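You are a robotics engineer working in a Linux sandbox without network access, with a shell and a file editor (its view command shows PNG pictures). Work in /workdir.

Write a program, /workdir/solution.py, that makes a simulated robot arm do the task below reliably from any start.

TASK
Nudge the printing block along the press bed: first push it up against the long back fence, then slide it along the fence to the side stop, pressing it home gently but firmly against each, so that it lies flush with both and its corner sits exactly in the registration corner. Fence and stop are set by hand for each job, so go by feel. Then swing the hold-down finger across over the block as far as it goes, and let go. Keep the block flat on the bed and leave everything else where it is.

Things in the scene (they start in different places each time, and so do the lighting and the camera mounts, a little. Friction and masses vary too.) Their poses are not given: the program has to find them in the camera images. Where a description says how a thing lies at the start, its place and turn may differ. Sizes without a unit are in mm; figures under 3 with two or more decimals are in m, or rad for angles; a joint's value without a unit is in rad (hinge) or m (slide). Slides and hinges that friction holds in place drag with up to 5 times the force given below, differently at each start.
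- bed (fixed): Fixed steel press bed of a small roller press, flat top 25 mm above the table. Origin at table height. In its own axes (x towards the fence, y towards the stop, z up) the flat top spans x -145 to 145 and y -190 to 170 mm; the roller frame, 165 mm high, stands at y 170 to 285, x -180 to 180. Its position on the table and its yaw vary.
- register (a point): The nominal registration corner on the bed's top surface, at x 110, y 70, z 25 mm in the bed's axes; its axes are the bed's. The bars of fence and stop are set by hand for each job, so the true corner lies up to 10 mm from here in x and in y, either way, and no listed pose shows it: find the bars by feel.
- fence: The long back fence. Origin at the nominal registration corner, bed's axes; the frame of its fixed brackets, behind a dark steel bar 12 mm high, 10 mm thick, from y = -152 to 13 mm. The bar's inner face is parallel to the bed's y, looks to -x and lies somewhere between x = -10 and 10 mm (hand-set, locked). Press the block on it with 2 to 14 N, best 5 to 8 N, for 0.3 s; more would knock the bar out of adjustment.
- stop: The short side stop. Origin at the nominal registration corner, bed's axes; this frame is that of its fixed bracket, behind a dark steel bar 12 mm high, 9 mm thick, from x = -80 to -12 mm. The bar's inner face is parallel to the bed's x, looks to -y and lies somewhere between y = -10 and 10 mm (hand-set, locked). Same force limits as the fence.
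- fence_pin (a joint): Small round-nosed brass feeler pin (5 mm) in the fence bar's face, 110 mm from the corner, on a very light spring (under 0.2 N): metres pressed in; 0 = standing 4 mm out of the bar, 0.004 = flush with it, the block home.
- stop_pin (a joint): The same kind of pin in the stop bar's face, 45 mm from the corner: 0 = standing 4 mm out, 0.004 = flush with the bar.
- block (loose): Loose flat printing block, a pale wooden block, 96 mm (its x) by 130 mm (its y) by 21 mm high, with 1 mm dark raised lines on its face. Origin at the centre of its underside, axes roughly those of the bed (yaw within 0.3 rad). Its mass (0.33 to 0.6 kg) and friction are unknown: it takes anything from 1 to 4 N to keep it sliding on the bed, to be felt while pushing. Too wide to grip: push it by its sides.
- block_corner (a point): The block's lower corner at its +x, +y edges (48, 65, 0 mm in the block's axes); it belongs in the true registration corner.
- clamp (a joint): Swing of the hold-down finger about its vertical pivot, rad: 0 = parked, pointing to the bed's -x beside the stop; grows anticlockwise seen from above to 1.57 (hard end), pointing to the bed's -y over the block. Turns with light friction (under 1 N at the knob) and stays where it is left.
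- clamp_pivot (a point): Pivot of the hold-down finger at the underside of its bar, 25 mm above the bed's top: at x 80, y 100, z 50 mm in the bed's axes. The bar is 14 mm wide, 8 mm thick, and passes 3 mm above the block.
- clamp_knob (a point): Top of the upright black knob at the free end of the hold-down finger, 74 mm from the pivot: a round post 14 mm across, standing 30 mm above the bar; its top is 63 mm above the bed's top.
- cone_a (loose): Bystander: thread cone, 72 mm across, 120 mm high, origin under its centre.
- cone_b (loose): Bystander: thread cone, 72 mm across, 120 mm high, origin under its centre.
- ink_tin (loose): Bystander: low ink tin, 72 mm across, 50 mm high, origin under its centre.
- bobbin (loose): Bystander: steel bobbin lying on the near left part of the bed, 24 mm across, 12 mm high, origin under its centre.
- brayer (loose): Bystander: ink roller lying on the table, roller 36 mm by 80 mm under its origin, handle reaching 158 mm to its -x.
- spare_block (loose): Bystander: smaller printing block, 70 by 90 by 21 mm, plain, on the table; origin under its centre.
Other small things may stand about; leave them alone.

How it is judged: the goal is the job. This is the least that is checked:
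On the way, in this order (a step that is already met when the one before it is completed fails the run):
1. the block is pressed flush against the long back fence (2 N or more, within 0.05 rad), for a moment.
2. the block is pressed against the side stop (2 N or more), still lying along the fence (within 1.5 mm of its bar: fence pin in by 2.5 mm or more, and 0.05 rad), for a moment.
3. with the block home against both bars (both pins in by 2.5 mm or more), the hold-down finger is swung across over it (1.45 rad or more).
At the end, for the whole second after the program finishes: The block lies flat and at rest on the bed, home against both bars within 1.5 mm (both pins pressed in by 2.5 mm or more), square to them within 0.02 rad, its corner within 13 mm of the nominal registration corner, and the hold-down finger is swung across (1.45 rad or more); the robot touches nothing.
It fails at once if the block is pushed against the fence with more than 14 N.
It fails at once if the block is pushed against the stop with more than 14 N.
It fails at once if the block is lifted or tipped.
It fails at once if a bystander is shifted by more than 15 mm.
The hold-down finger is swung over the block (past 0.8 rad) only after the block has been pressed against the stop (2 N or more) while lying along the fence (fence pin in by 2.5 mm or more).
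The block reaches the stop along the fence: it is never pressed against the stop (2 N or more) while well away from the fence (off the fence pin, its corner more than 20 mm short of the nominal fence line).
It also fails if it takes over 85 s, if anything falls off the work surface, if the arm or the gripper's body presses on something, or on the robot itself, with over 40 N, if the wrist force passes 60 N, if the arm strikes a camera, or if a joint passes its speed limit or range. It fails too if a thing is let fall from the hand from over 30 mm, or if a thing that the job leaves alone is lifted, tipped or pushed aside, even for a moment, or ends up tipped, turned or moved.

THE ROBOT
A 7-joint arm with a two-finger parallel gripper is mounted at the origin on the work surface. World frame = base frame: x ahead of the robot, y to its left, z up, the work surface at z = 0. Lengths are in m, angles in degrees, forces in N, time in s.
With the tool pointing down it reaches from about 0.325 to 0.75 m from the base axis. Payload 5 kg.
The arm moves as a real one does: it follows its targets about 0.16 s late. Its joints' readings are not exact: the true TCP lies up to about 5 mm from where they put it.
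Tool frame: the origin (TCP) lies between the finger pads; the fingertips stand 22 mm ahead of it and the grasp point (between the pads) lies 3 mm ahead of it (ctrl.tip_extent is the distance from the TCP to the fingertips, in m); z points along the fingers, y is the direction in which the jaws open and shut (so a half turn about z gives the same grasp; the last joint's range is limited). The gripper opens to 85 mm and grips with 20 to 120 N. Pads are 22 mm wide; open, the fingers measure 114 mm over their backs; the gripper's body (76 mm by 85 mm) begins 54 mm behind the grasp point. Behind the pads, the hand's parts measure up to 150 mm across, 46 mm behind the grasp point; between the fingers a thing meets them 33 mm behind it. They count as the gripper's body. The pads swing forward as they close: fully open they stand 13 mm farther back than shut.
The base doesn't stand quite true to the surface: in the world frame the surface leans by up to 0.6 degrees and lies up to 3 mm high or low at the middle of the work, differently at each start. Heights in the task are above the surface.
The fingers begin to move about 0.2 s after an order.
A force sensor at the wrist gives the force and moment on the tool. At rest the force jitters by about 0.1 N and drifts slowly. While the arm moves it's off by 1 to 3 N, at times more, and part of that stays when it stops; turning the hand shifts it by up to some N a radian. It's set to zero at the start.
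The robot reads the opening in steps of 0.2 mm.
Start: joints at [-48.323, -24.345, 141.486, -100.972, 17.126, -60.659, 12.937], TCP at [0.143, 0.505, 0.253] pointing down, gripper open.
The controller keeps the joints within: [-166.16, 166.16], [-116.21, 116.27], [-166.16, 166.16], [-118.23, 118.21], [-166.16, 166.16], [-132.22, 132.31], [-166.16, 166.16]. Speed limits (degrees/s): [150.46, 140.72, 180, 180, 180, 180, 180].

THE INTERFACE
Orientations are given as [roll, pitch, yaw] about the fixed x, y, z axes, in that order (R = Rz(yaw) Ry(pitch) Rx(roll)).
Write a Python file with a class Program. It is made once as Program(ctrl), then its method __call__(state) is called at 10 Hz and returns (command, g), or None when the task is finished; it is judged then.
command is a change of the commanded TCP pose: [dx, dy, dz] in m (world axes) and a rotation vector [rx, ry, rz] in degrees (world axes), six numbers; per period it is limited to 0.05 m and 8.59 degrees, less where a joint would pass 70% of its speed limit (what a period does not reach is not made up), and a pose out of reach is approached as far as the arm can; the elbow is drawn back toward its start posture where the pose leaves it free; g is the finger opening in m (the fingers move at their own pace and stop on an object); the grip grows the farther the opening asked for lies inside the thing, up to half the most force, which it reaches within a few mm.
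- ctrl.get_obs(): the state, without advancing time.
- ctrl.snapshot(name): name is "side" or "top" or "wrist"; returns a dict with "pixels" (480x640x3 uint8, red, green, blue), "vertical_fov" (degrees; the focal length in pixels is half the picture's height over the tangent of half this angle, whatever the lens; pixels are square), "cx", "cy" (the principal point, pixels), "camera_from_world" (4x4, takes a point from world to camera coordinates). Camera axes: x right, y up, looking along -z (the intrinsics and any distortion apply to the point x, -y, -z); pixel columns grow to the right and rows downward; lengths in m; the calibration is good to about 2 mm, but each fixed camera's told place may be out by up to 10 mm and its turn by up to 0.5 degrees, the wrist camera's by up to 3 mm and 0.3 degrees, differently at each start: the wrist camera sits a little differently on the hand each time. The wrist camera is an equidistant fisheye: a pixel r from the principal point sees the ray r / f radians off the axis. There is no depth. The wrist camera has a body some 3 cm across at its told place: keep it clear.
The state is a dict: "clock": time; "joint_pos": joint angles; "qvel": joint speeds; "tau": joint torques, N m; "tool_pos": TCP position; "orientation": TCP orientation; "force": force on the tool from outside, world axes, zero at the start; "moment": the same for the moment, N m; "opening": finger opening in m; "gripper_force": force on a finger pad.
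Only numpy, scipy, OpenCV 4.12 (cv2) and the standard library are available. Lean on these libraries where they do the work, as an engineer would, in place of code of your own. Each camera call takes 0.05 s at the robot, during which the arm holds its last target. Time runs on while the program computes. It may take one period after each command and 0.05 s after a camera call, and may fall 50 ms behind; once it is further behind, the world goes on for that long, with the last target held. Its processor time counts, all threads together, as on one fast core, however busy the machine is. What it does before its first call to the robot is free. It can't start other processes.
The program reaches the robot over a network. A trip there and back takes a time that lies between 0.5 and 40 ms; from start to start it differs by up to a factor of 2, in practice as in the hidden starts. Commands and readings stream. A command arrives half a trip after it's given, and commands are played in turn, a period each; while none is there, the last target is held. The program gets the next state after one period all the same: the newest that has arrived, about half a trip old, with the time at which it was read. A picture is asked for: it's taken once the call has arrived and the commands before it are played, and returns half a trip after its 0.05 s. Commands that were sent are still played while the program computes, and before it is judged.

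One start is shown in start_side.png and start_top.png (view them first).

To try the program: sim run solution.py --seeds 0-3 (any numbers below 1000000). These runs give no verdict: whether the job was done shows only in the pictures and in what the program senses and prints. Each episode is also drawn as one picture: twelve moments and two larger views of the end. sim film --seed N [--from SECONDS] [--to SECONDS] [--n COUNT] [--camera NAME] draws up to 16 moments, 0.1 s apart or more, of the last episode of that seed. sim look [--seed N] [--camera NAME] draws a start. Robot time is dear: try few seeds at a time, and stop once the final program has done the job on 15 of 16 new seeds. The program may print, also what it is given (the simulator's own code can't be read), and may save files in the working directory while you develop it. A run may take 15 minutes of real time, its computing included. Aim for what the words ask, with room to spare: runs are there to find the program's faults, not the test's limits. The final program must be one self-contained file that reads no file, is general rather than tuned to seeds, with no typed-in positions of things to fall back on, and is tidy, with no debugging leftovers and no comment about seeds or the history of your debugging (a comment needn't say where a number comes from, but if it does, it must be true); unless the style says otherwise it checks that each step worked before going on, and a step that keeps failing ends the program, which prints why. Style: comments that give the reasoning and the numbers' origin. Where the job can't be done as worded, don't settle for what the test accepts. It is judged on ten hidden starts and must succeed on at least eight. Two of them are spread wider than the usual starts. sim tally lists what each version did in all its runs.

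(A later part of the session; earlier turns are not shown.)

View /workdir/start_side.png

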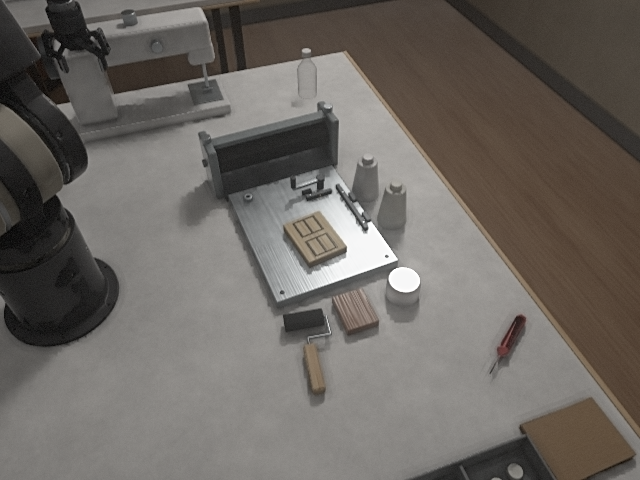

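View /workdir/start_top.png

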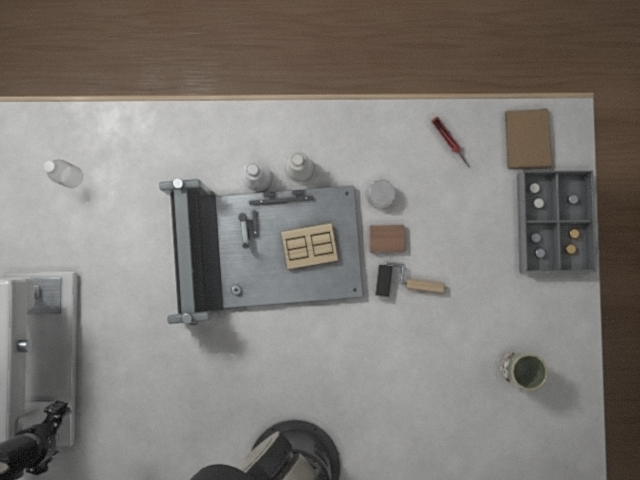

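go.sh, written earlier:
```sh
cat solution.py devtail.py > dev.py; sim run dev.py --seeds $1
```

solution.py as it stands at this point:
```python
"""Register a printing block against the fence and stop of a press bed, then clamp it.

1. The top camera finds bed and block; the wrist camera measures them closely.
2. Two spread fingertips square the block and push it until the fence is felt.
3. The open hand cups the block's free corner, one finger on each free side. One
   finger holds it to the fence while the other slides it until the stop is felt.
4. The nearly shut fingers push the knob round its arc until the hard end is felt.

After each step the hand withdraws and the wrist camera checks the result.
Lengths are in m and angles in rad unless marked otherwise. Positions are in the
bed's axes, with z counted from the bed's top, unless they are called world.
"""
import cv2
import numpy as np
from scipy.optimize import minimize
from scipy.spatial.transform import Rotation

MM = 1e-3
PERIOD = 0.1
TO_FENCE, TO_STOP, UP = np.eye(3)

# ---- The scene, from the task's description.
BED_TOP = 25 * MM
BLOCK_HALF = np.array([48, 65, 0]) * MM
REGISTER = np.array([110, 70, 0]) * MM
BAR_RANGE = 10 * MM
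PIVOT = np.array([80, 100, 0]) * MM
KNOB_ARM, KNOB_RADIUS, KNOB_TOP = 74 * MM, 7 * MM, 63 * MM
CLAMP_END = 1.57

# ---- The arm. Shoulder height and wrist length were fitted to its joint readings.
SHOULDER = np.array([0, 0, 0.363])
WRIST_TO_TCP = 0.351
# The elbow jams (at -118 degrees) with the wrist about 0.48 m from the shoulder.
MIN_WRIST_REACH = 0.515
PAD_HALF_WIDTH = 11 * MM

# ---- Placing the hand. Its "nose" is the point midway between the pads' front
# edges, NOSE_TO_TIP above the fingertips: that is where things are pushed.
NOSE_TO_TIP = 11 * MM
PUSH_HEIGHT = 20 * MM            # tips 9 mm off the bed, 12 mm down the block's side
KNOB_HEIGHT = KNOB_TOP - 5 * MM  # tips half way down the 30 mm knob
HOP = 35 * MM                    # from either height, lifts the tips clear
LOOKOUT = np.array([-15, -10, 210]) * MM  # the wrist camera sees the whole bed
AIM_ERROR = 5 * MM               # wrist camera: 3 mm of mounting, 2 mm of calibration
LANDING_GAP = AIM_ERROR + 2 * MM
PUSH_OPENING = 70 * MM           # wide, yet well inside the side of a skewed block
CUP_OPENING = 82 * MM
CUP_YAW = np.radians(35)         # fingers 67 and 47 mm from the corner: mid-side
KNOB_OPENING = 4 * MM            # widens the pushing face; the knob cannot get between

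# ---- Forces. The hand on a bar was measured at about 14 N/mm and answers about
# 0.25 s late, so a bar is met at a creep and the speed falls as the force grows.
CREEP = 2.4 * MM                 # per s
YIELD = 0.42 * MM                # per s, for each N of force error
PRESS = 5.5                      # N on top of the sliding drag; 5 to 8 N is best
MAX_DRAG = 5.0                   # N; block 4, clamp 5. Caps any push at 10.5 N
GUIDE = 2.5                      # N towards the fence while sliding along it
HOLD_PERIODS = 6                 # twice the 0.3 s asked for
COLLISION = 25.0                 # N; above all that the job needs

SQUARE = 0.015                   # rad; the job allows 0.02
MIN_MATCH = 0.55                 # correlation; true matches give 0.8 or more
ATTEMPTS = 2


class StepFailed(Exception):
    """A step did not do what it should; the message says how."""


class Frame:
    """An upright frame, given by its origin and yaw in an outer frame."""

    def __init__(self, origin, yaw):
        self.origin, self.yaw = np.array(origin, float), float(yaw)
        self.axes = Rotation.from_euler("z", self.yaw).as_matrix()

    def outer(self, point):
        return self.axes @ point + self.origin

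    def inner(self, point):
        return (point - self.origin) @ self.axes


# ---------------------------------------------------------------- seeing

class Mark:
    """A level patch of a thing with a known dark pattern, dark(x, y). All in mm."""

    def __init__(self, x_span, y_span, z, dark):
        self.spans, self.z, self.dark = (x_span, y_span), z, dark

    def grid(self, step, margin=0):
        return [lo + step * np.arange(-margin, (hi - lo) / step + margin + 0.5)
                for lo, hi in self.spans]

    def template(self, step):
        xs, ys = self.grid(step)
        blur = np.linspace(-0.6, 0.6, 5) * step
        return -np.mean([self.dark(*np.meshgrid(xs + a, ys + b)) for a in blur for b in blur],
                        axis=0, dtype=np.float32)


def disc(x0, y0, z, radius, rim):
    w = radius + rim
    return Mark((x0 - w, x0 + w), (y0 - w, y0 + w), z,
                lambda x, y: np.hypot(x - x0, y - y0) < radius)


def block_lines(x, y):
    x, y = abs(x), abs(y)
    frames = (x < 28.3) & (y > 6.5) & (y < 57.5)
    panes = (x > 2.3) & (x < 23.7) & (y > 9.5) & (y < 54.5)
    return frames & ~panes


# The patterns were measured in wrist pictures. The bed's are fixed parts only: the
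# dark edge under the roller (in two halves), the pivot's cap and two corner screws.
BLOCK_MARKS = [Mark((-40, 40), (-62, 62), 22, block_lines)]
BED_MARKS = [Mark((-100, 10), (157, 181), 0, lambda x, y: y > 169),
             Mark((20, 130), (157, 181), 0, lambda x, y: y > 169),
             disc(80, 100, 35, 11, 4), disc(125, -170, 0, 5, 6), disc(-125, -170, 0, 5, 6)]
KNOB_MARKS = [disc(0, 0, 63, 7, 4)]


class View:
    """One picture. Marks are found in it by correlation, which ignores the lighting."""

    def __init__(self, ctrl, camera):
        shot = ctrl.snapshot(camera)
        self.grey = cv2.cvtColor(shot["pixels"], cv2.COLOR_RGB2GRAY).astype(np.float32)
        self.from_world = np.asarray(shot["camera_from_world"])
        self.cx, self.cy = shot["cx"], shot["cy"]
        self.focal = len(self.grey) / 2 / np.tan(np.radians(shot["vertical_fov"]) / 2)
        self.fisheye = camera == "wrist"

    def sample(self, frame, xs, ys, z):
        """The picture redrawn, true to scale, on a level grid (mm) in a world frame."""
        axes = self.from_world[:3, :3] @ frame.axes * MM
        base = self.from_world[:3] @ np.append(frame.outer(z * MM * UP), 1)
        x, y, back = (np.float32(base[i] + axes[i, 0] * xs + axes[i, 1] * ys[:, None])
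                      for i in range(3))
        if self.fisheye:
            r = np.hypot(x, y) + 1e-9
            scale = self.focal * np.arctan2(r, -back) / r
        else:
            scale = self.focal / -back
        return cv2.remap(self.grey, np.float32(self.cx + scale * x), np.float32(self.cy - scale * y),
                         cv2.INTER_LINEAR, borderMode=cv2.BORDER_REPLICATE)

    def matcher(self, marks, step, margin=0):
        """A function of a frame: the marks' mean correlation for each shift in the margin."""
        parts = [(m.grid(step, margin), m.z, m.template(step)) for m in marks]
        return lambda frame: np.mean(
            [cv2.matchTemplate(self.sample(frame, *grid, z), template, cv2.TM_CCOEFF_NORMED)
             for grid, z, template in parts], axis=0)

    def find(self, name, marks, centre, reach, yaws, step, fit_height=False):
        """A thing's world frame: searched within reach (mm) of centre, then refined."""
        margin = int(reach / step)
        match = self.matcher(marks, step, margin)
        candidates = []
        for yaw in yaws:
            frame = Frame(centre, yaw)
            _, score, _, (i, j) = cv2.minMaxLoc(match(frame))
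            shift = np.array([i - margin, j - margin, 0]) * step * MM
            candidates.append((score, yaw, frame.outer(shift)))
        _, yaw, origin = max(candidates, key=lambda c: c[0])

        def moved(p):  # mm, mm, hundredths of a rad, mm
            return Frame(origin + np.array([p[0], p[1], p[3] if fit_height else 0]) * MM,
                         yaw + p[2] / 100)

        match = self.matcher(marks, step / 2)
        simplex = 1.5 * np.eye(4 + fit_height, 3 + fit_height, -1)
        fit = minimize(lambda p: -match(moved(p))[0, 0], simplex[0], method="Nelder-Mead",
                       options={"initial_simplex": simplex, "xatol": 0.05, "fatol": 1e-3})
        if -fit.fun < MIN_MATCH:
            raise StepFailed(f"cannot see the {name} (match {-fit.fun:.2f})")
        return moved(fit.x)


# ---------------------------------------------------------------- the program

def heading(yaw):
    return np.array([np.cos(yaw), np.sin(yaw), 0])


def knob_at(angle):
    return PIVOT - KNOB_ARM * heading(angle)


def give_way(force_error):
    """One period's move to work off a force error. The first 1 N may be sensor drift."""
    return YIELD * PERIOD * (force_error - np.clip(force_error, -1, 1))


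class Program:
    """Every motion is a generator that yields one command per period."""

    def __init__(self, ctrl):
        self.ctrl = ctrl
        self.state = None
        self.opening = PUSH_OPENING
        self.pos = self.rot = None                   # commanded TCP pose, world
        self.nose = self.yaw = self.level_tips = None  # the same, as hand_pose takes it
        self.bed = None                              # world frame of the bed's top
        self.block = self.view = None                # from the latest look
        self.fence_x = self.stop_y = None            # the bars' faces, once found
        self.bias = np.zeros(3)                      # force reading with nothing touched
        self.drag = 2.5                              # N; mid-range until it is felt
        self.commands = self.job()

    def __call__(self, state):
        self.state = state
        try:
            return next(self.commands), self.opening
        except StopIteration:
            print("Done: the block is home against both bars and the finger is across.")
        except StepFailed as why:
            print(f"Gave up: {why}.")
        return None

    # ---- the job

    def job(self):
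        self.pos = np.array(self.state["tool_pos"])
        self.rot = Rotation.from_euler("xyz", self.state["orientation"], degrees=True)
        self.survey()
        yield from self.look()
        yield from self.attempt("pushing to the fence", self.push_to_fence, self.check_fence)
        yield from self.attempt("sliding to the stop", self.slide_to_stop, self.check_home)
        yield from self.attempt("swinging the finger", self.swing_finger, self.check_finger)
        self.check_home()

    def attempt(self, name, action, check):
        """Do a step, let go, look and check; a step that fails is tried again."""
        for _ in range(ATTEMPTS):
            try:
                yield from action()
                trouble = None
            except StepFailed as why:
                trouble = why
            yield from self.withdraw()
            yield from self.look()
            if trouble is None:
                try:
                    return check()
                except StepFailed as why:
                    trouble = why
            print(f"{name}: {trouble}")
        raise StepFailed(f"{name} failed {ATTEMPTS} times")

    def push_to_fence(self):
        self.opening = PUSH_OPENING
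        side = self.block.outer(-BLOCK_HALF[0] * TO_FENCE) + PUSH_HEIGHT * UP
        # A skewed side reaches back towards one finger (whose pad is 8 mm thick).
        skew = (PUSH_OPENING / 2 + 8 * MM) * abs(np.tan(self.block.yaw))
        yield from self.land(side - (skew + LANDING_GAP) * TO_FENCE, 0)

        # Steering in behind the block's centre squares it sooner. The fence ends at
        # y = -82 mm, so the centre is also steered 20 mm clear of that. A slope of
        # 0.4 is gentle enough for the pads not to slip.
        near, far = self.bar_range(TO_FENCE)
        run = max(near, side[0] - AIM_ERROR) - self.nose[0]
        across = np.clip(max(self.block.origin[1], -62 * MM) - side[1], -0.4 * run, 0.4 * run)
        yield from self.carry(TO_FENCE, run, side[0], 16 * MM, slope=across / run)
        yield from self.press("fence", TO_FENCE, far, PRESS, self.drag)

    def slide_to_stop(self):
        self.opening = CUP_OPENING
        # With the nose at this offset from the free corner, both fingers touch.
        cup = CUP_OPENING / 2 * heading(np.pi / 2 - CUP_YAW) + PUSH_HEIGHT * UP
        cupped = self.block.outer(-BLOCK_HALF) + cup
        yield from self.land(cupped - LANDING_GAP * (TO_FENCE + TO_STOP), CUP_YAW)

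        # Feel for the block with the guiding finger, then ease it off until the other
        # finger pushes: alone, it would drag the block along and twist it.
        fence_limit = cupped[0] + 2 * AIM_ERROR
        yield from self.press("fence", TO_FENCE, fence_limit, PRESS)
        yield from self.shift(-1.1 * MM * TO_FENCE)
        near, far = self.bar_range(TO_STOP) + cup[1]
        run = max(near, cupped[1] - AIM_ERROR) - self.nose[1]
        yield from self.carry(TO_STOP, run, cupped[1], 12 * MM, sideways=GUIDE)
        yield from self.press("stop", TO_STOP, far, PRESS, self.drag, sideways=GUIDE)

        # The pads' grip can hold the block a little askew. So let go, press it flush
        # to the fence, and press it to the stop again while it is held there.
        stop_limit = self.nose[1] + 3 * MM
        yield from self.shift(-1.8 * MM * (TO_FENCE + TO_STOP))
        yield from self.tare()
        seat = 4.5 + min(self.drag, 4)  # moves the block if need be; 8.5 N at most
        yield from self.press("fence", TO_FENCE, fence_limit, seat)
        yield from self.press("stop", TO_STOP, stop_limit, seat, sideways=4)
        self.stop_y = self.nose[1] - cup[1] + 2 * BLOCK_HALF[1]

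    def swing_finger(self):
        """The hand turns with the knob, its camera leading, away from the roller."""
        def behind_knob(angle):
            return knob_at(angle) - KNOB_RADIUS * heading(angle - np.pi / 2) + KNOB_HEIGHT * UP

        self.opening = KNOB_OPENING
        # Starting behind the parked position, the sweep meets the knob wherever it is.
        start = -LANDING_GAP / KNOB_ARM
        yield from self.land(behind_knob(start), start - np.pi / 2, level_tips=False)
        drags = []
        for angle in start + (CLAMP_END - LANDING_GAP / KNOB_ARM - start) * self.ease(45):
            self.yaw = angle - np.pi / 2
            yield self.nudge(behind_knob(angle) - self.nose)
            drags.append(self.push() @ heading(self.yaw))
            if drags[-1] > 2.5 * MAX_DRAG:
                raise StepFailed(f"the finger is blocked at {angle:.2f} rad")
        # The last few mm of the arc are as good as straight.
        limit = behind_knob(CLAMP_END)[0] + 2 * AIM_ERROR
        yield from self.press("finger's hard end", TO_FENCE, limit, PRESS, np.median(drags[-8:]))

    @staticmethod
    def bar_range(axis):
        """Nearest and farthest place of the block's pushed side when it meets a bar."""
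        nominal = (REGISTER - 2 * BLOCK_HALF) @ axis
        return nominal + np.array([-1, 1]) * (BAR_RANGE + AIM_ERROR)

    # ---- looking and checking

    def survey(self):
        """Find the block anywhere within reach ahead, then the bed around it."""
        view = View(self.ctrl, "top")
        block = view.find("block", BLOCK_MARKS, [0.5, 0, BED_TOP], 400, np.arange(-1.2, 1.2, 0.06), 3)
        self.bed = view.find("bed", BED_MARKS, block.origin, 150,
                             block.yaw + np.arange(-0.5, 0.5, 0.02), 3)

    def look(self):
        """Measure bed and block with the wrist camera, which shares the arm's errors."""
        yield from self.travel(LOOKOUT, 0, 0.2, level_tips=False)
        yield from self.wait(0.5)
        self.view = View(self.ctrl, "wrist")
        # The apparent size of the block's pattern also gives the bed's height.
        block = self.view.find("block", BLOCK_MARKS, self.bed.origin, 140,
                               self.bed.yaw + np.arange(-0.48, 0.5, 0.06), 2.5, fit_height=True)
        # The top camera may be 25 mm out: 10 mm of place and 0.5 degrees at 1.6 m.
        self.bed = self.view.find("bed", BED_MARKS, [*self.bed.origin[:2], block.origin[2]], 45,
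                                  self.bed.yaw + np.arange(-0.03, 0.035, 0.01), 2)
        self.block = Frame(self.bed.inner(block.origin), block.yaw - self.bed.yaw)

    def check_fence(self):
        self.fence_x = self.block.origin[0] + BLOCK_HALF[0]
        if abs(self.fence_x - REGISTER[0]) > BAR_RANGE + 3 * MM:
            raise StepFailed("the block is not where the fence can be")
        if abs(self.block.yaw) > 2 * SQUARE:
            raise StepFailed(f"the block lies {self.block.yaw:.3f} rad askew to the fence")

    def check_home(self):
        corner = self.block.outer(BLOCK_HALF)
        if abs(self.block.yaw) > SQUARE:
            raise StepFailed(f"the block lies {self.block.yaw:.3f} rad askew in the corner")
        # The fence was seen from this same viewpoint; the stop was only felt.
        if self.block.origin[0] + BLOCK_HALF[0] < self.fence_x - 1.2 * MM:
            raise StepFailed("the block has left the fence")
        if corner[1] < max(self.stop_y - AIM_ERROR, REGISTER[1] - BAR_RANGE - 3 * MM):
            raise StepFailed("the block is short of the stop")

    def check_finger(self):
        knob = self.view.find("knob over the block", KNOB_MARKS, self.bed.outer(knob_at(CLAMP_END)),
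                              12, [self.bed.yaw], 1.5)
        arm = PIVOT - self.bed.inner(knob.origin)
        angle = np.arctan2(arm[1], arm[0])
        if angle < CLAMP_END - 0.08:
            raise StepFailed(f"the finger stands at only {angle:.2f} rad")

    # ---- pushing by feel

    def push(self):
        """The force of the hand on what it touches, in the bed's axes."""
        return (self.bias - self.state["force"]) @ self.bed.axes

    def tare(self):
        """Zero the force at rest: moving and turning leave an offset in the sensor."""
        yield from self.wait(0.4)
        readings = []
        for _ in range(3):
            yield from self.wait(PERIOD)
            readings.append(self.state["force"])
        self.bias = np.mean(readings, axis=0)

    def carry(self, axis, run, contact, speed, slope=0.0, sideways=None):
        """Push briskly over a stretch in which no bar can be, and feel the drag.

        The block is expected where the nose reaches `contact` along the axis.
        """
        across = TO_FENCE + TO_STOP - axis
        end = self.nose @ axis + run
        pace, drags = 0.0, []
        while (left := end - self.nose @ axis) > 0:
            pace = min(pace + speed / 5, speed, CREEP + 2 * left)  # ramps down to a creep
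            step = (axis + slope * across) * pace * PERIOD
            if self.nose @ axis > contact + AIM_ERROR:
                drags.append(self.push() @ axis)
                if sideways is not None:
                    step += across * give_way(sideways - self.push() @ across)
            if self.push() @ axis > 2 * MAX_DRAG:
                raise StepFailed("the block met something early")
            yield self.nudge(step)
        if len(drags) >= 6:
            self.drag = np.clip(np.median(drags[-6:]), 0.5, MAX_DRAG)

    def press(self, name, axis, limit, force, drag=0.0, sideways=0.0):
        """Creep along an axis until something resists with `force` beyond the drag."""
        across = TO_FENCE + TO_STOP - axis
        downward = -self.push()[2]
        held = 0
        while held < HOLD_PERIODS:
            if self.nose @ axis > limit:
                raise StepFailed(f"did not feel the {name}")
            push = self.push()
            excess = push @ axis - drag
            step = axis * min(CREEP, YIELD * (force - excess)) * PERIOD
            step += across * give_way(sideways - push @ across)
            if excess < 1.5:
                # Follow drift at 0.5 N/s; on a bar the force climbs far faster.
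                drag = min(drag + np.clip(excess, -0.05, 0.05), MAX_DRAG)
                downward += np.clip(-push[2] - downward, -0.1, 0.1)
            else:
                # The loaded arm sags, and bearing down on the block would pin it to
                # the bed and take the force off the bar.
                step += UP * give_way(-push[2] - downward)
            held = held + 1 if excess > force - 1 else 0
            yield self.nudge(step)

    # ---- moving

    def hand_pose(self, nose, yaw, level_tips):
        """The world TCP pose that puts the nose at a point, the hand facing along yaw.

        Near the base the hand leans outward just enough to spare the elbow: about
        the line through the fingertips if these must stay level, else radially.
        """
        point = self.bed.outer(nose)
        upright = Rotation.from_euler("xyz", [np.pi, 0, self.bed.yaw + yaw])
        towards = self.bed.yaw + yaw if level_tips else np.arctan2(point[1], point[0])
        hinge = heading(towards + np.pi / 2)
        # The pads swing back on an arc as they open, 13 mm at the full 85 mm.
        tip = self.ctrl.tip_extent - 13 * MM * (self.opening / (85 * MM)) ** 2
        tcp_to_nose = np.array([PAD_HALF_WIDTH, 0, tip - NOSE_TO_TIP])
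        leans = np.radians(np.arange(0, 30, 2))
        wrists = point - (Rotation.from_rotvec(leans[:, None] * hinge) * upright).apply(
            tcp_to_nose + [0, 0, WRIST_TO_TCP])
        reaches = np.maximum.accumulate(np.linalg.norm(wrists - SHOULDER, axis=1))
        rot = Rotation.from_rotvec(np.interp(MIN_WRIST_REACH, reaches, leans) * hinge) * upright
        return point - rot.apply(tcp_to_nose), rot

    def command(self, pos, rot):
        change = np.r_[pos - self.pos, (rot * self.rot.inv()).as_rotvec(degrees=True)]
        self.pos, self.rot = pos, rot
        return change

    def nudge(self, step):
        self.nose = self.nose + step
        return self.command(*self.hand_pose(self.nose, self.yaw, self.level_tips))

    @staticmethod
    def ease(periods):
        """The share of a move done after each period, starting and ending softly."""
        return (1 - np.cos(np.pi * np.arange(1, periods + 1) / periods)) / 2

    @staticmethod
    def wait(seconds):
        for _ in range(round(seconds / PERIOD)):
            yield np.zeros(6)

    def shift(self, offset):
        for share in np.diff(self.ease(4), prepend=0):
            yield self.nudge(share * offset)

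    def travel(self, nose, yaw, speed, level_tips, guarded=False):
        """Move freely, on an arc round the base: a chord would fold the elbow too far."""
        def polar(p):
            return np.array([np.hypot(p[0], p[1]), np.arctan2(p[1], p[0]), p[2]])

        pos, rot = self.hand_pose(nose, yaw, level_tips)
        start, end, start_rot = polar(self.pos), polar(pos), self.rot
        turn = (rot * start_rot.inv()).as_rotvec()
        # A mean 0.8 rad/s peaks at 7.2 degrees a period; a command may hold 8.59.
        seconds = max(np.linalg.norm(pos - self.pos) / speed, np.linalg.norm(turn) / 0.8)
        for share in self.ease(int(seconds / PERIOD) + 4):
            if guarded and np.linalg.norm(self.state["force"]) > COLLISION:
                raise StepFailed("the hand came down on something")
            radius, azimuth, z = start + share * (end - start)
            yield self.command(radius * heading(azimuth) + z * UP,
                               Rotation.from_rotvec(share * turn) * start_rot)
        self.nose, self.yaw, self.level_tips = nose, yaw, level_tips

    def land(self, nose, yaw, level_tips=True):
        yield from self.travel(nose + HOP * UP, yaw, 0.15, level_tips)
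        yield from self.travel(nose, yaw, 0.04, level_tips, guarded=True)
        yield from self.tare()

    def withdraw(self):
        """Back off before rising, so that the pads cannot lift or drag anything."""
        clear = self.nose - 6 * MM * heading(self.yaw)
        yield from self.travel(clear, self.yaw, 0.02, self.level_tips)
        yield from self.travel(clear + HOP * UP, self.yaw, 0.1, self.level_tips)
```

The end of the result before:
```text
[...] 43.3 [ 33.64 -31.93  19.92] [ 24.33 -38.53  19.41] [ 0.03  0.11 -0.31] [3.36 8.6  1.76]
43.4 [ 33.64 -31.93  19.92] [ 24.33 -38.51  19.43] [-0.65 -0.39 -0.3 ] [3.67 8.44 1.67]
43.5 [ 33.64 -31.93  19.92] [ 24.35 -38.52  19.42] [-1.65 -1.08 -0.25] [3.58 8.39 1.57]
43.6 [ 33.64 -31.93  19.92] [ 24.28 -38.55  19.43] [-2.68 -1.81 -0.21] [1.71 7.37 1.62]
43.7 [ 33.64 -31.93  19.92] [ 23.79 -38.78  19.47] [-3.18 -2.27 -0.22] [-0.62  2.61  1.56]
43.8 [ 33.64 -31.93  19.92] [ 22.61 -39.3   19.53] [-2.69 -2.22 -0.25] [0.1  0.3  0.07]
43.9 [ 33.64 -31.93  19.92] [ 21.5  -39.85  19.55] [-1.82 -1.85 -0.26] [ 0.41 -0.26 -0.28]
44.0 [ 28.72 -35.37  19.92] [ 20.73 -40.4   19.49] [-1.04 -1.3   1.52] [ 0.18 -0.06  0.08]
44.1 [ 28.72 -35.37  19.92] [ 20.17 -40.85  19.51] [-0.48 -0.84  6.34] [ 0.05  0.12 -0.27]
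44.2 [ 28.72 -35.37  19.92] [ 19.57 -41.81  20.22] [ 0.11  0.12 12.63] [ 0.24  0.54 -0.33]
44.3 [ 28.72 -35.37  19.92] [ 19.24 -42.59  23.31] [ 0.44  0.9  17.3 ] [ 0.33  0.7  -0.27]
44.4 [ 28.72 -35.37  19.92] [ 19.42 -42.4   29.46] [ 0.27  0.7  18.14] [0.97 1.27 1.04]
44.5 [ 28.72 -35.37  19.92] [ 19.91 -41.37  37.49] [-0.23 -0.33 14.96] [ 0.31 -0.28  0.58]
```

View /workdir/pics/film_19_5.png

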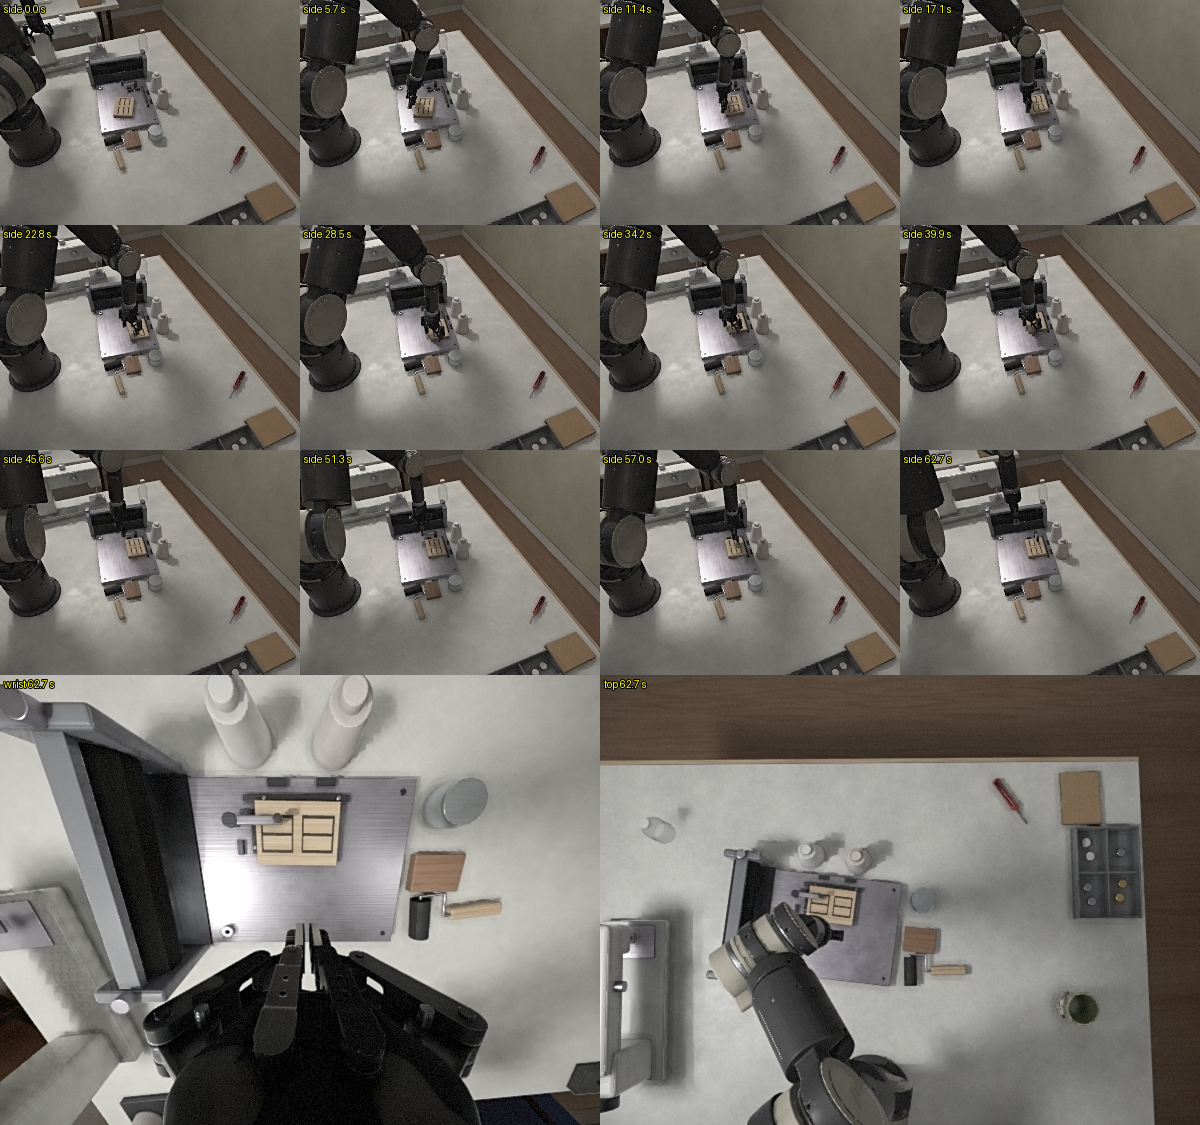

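```bash
cd /workdir; python3 - <<'E'
s=open('solution.py').read()
def rep(a,b):
    global s
    assert s.count(a)==1,a
    s=s.replace(a,b)
i=s.index('    def slide_to_stop');j=s.index('    def swing_finger')
s=s[:i]+'''    def slide_to_stop(self):
        self.opening = CUP_OPENING
        # With the nose at this offset from the free corner, both fingers touch.
        cup = CUP_OPENING / 2 * heading(np.pi / 2 - CUP_YAW) + PUSH_HEIGHT * UP
        cupped = self.block.outer(-BLOCK_HALF) + cup
        fence_limit = cupped[0] + 2 * AIM_ERROR
        near, far = self.bar_range(TO_STOP) + cup[1]
        yield from self.land(cupped - LANDING_GAP * (TO_FENCE + TO_STOP), CUP_YAW)

        if self.stop_y is None:  # a block that has been there only needs seating again
            # Feel for the block with the guiding finger, then ease it off until the
            # other finger pushes: alone, it would drag the block along and twist it.
            yield from self.press("fence", TO_FENCE, fence_limit, PRESS, periods=2)
            yield from self.shift(-1.1 * MM * TO_FENCE)
            run = max(near, cupped[1] - AIM_ERROR) - self.nose[1]
            yield from self.carry(TO_STOP, run, cupped[1], 12 * MM, sideways=GUIDE)
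            yield from self.press("stop", TO_STOP, far, PRESS, self.drag, sideways=GUIDE)
            yield from self.shift(-RELEASE * (TO_FENCE + TO_STOP))
            yield from self.tare()

        # Two gripping pads can hold the block askew, or pull it off a bar as they let
        # go. So it is seated by one finger at a time, each leaving the way it came.
        seat = 4.5 + min(self.drag, 4)  # moves the block if need be; 8.5 N at most
        yield from self.press("fence", TO_FENCE, fence_limit, seat)
        yield from self.shift(-RELEASE * TO_FENCE)
        yield from self.wait(0.2)
        yield from self.press("stop", TO_STOP, far, seat, sideways=GUIDE / 2)
        self.stop_y = self.nose[1] - cup[1] + 2 * BLOCK_HALF[1]
        yield from self.shift(-2 * RELEASE * TO_STOP)
        yield from self.wait(0.2)

'''+s[j:]
i=s.index('    def check_finger');j=s.index('    # ---- pushing by feel')
s=s[:i]+'''    def check_finger(self):
        """The knob is judged by feel: it must have stopped dead where the arc ends."""
        if self.finger_angle < CLAMP_END - AIM_ERROR / KNOB_ARM:
            raise StepFailed(f"the finger stopped at {self.finger_angle:.2f} rad")

'''+s[j:]
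rep('KNOB_MARKS = [disc(0, 0, 63, 7, 4)]\n','')
rep('''        limit = behind_knob(CLAMP_END)[0] + 2 * AIM_ERROR
        yield from self.press("finger's hard end", TO_FENCE, limit, PRESS, np.median(drags[-8:]))
''','''        end = behind_knob(CLAMP_END)[0]
        yield from self.press("finger's hard end", TO_FENCE, end + 2 * AIM_ERROR, PRESS,
                              np.median(drags[-8:]), periods=3)
        self.finger_angle = CLAMP_END + (self.nose[0] - end) / KNOB_ARM
''')
rep('(CLAMP_END - LANDING_GAP / KNOB_ARM - start) * self.ease(45)','(CLAMP_END - AIM_ERROR / KNOB_ARM - start) * self.ease(40)')
rep('''        self.block = self.view = None                # from the latest look
''','''        self.block = None                            # its frame, from the latest look
''')
rep('''        self.bias = np''','''        self.finger_angle = None                     # where its hard end was felt
        self.bias = np''')
s=s.replace('self.view','view')
rep('After each step the hand withdraws and the wrist camera checks the result.','After each step the hand withdraws and the wrist camera checks the block.')
rep('drag=0.0, sideways=0.0):','drag=0.0, sideways=0.0, periods=HOLD_PERIODS):')
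rep('''        held = 0
        while held < HOLD_PERIODS:''','''        pressed = settled = 0
        while settled < periods and pressed < periods + 15:''')
rep('''            held = held + 1 if excess > force - 1 else 0
''','''            # A sideways load means that the block is still turning flush: wait for
            # that to pass, though not for ever.
            pressed = pressed + 1 if excess > force - 1 else 0
            settled = settled + 1 if pressed and abs(sideways - push @ across) < 2 else 0
''')
rep('''COLLISION =''','''RELEASE = 2 * MM                 # unloads a finger, joint stiction included
COLLISION =''')
rep('SQUARE = 0.015                   # rad; the job allows 0.02','SQUARE = 0.011                   # rad; 1.2 mm at the fence pin, of 1.5 mm allowed')
rep('''        if abs(self.block.yaw) > 2 * SQUARE:''','''        if abs(self.block.yaw) > 0.03:  # 0.05 is allowed at this stage''')
rep('''        # The fence was seen from this same viewpoint; the stop was only felt.
        if self.block.origin[0] + BLOCK_HALF[0] < self.fence_x - 1.2 * MM:''','''        # The block was seen on the fence from this same viewpoint; the stop was felt.
        if self.block.origin[0] + BLOCK_HALF[0] < self.fence_x - 1.2 * MM:''')
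open('solution.py','w').write(s)
E
sh go.sh 2,5,6,7 2>&1 || sh go.sh 5-8; python3 pl.py 4
```

View /workdir/m.png

```text
seed 2: stopped at 85.00 s: out of time (85.0 s, 0.62 s of it while the program computed)
  peaks (forces smoothed over 0.04 s; joint_speed as a share of its limit): {'wrist_N': 10.24, 'joint_speed': 0.32}
  printed:
    /workdir/d/r_1799218751359621142.pkl
    look 4.2 bed [558.51  40.94  24.1 ] -0.2404 block ctr [  6.84 -43.89] +half [54.84 21.11] yaw -0.2657
      press 23.1 fence nose [ 23.01 -43.95  20.34] args [5.5  0.61] peak 6.6 hold [ 6.24  0.18 -3.09]
    look 26.2 bed [558.59  41.27  24.86] -0.2410 block ctr [ 68.54 -40.63] +half [116.54  24.37] yaw 0.0005
      press 34.8 fence nose [ 46.8  -79.06  20.05] args [5.5] peak 6.4 hold [ 6.21 -0.83 -1.4 ]
      press 48.0 stop nose [ 45.98 -22.43  20.05] args [5.5  2.66] peak 8.3 hold [ 2.27  7.98 -4.77]
      press 51.0 fence nose [ 47.03 -24.22  20.22] args [7.16] peak 7.2 hold [ 7.01 -0.98 -1.46]
      press 52.5 stop nose [ 46.34 -22.34  20.22] args [7.16] peak 7.4 hold [ 4.83  7.16 -0.37]
    look 55.6 bed [558.66  41.12  25.47] -0.2407 block ctr [68.31  7.58] +half [116.31  72.58] yaw 0.0011
      press 69.3 finger's hard end nose [75.29 26.01 58.24] args [5.5  1.41] peak 7.5 hold [ 7.02  0.03 -0.75]
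    look 72.3 bed [558.56  41.3   25.83] -0.2408 block ctr [68.48  7.71] +half [116.48  72.71] yaw -0.0000
    swinging the finger: cannot see the knob over the block (match 0.34)
seed 5: ran (62.69 s, 0.63 s of it while the program computed)
  peaks (forces smoothed over 0.04 s; joint_speed as a share of its limit): {'wrist_N': 10.16, 'joint_speed': 0.32}
  printed:
    /workdir/d/r_1799218751359580939.pkl
    look 3.7 bed [481.32 111.27  23.67] -0.1251 block ctr [-10.72 -58.92] +half [37.28  6.08] yaw -0.2706
      press 18.2 fence nose [ 10.1  -58.96  20.1 ] args [5.5  1.23] peak 7.3 hold [ 7.29  0.47 -3.18]
    look 21.2 bed [481.14 111.59  24.16] -0.1250 block ctr [ 60.33 -57.58] +half [108.33   7.42] yaw 0.0006
      press 28.0 fence nose [ 34.03 -95.93  20.06] args [5.5] peak 8.6 hold [ 7.41 -1.22 -1.41]
      press 38.4 stop nose [ 33.21 -31.82  20.06] args [5.5 2.1] peak 8.1 hold [ 2.42  7.83 -3.32]
      press 41.5 fence nose [ 34.21 -33.83  20.19] args [6.6] peak 6.9 hold [ 6.74  1.31 -1.29]
      press 43.3 stop nose [ 33.64 -31.93  19.92] args [6.6] peak 8.6 hold [3.45 8.44 1.61]
      match bed 0.78 
    look 46.4 bed [481.41 111.09  25.16] -0.1240 block ctr [59.37 -1.58] +half [107.37  63.42] yaw -0.0123
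      press 58.3 finger's hard end nose [70.83 26.46 58.18] args [5.5  1.64] peak 7.8 hold [7.44 0.65 0.31]
    look 61.2 bed [480.81 112.18  25.29] -0.1262 block ctr [59.52 -1.74] +half [107.52  63.26] yaw -0.0136
      match knob over the block 0.64 [-0.9  -1.46  0.  ]
    Done: the block is home against both bars and the finger is across.
    qmin [-132.  -56.  120. -115.    9.  -61.  -20.] qmax [-48. -12. 163. -97.  54. -33. 121.]
seed 6: ran (85.83 s, 0.62 s of it while the program computed)
  peaks (forces smoothed over 0.04 s; joint_speed as a share of its limit): {'wrist_N': 8.82, 'joint_speed': 0.3}
  printed:
    /workdir/d/r_1799218751361455457.pkl
    look 4.0 bed [486.14  36.67  30.2 ] -0.0674 block ctr [ 19.55 -47.72] +half [67.55 17.28] yaw -0.1019
      press 21.1 fence nose [ 21.9  -47.75  20.19] args [5.5  1.19] peak 6.9 hold [ 6.66 -0.72 -1.9 ]
    look 24.1 bed [486.07  36.83  30.47] -0.0675 block ctr [ 69.71 -46.99] +half [117.71  18.01] yaw 0.0010
      press 31.7 fence nose [ 45.48 -85.36  20.04] args [5.5] peak 6.7 hold [ 6.45 -1.32 -0.94]
      press 43.4 stop nose [ 44.96 -26.65  20.04] args [5.5  1.84] peak 7.1 hold [ 1.72  6.94 -0.03]
      press 46.5 fence nose [ 46.05 -28.45  20.08] args [6.34] peak 6.4 hold [ 6.34  0.32 -1.3 ]
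      press 48.8 stop nose [ 45.35 -26.29  20.08] args [6.34] peak 6.6 hold [ 3.92  6.45 -0.09]
    look 51.9 bed [486.23  36.41  31.12] -0.0673 block ctr [69.55  4.16] +half [117.55  69.16] yaw 0.0004
      press 65.0 finger's hard end nose [73.92 26.57 58.18] args [5.5  0.89] peak 6.6 hold [ 6.48  0.47 -0.24]
    look 68.0 bed [485.64  37.59  30.62] -0.0684 block ctr [69.8   3.97] +half [117.8   68.97] yaw 0.0003
    swinging the finger: cannot see the knob over the block (match 0.46)
      press 81.4 finger's hard end nose [74.28 27.   58.13] args [ 5.5  -0.83] peak 5.5 hold [ 5.25 -0.91 -1.33]
    look 84.4 bed [485.75  37.63  30.57] -0.0684 block ctr [69.67  3.96] +half [117.67  68.96] yaw 0.0007
    swinging the finger: cannot see the knob over the block (match 0.47)
    Gave up: swinging the finger failed 2 times.
    qmin [-141.  -57.  118. -117.    8.  -61.  -32.] qmax [ -48.   -9.  162. -101.   58.  -31.  109.]
seed 7: ran (81.76 s, 0.85 s of it while the program computed)
  peaks (forces smoothed over 0.04 s; joint_speed as a share of its limit): {'wrist_N': 8.08, 'joint_speed': 0.33}
  printed:
    /workdir/d/r_1799218751360473871.pkl
    look 4.1 bed [562.36  85.44  27.7 ] -0.1545 block ctr [ -2.63 -37.99] +half [45.37 27.01] yaw 0.1937
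      press 16.9 fence nose [  8.14 -37.86  20.58] args [5.5  0.52] peak 7.0 hold [ 6.53 -1.49 -3.8 ]
    look 19.8 bed [562.46  85.66  28.14] -0.1551 block ctr [ 55.36 -39.09] +half [103.36  25.91] yaw 0.0037
      press 27.7 fence nose [ 32.02 -77.42  20.05] args [5.5] peak 6.6 hold [ 6.33 -1.99 -1.13]
      press 40.0 stop nose [ 31.56 -23.94  20.05] args [5.5  1.64] peak 7.1 hold [ 1.47  6.96 -3.16]
      press 42.9 fence nose [ 32.36 -25.74  20.1 ] args [6.14] peak 6.9 hold [ 6.61  0.44 -1.13]
      press 45.1 stop nose [ 31.93 -23.31  20.09] args [6.14] peak 6.4 hold [ 2.76  5.96 -2.14]
    look 48.1 bed [562.43  85.42  28.86] -0.1545 block ctr [55.59  8.24] +half [103.59  73.24] yaw -0.0026
      press 61.2 finger's hard end nose [74.07 27.02 58.22] args [5.5  0.41] peak 6.2 hold [ 6.03  0.29 -1.61]
      match block 0.78 
    look 64.1 bed [562.32  85.78  29.  ] -0.1551 block ctr [55.49  8.27] +half [103.49  73.27] yaw -0.0033
    swinging the finger: cannot see the knob over the block (match 0.53)
      press 77.4 finger's hard end nose [74.06 27.   58.21] args [ 5.5  -0.64] peak 5.5 hold [ 5.28  0.09 -1.21]
      match block 0.78 
    look 80.3 bed [562.26  85.77  28.77] -0.1551 block ctr [55.52  8.26] +half [103.52  73.26] yaw -0.0022
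    swinging the finger: cannot see the knob over the block (match 0.53)
    Gave up: swinging the finger failed 2 times.
    qmin [-139.  -56.  132. -110.   16.  -61.  -20.] qmax [-48. -24. 163. -81.  44. -33. 125.]
seed 2 drawn, picture: /workdir/pics/film_23_2.png
seed 5 drawn, picture: /workdir/pics/film_23_5.png
seed 6 drawn, picture: /workdir/pics/film_23_6.png
seed 7 drawn, picture: /workdir/pics/film_23_7.png
4 run
Traceback (most recent call last):
  File "<stdin>", line 58, in <module>
  File "<stdin>", line 4, in rep
AssertionError:         self.bias = np
```

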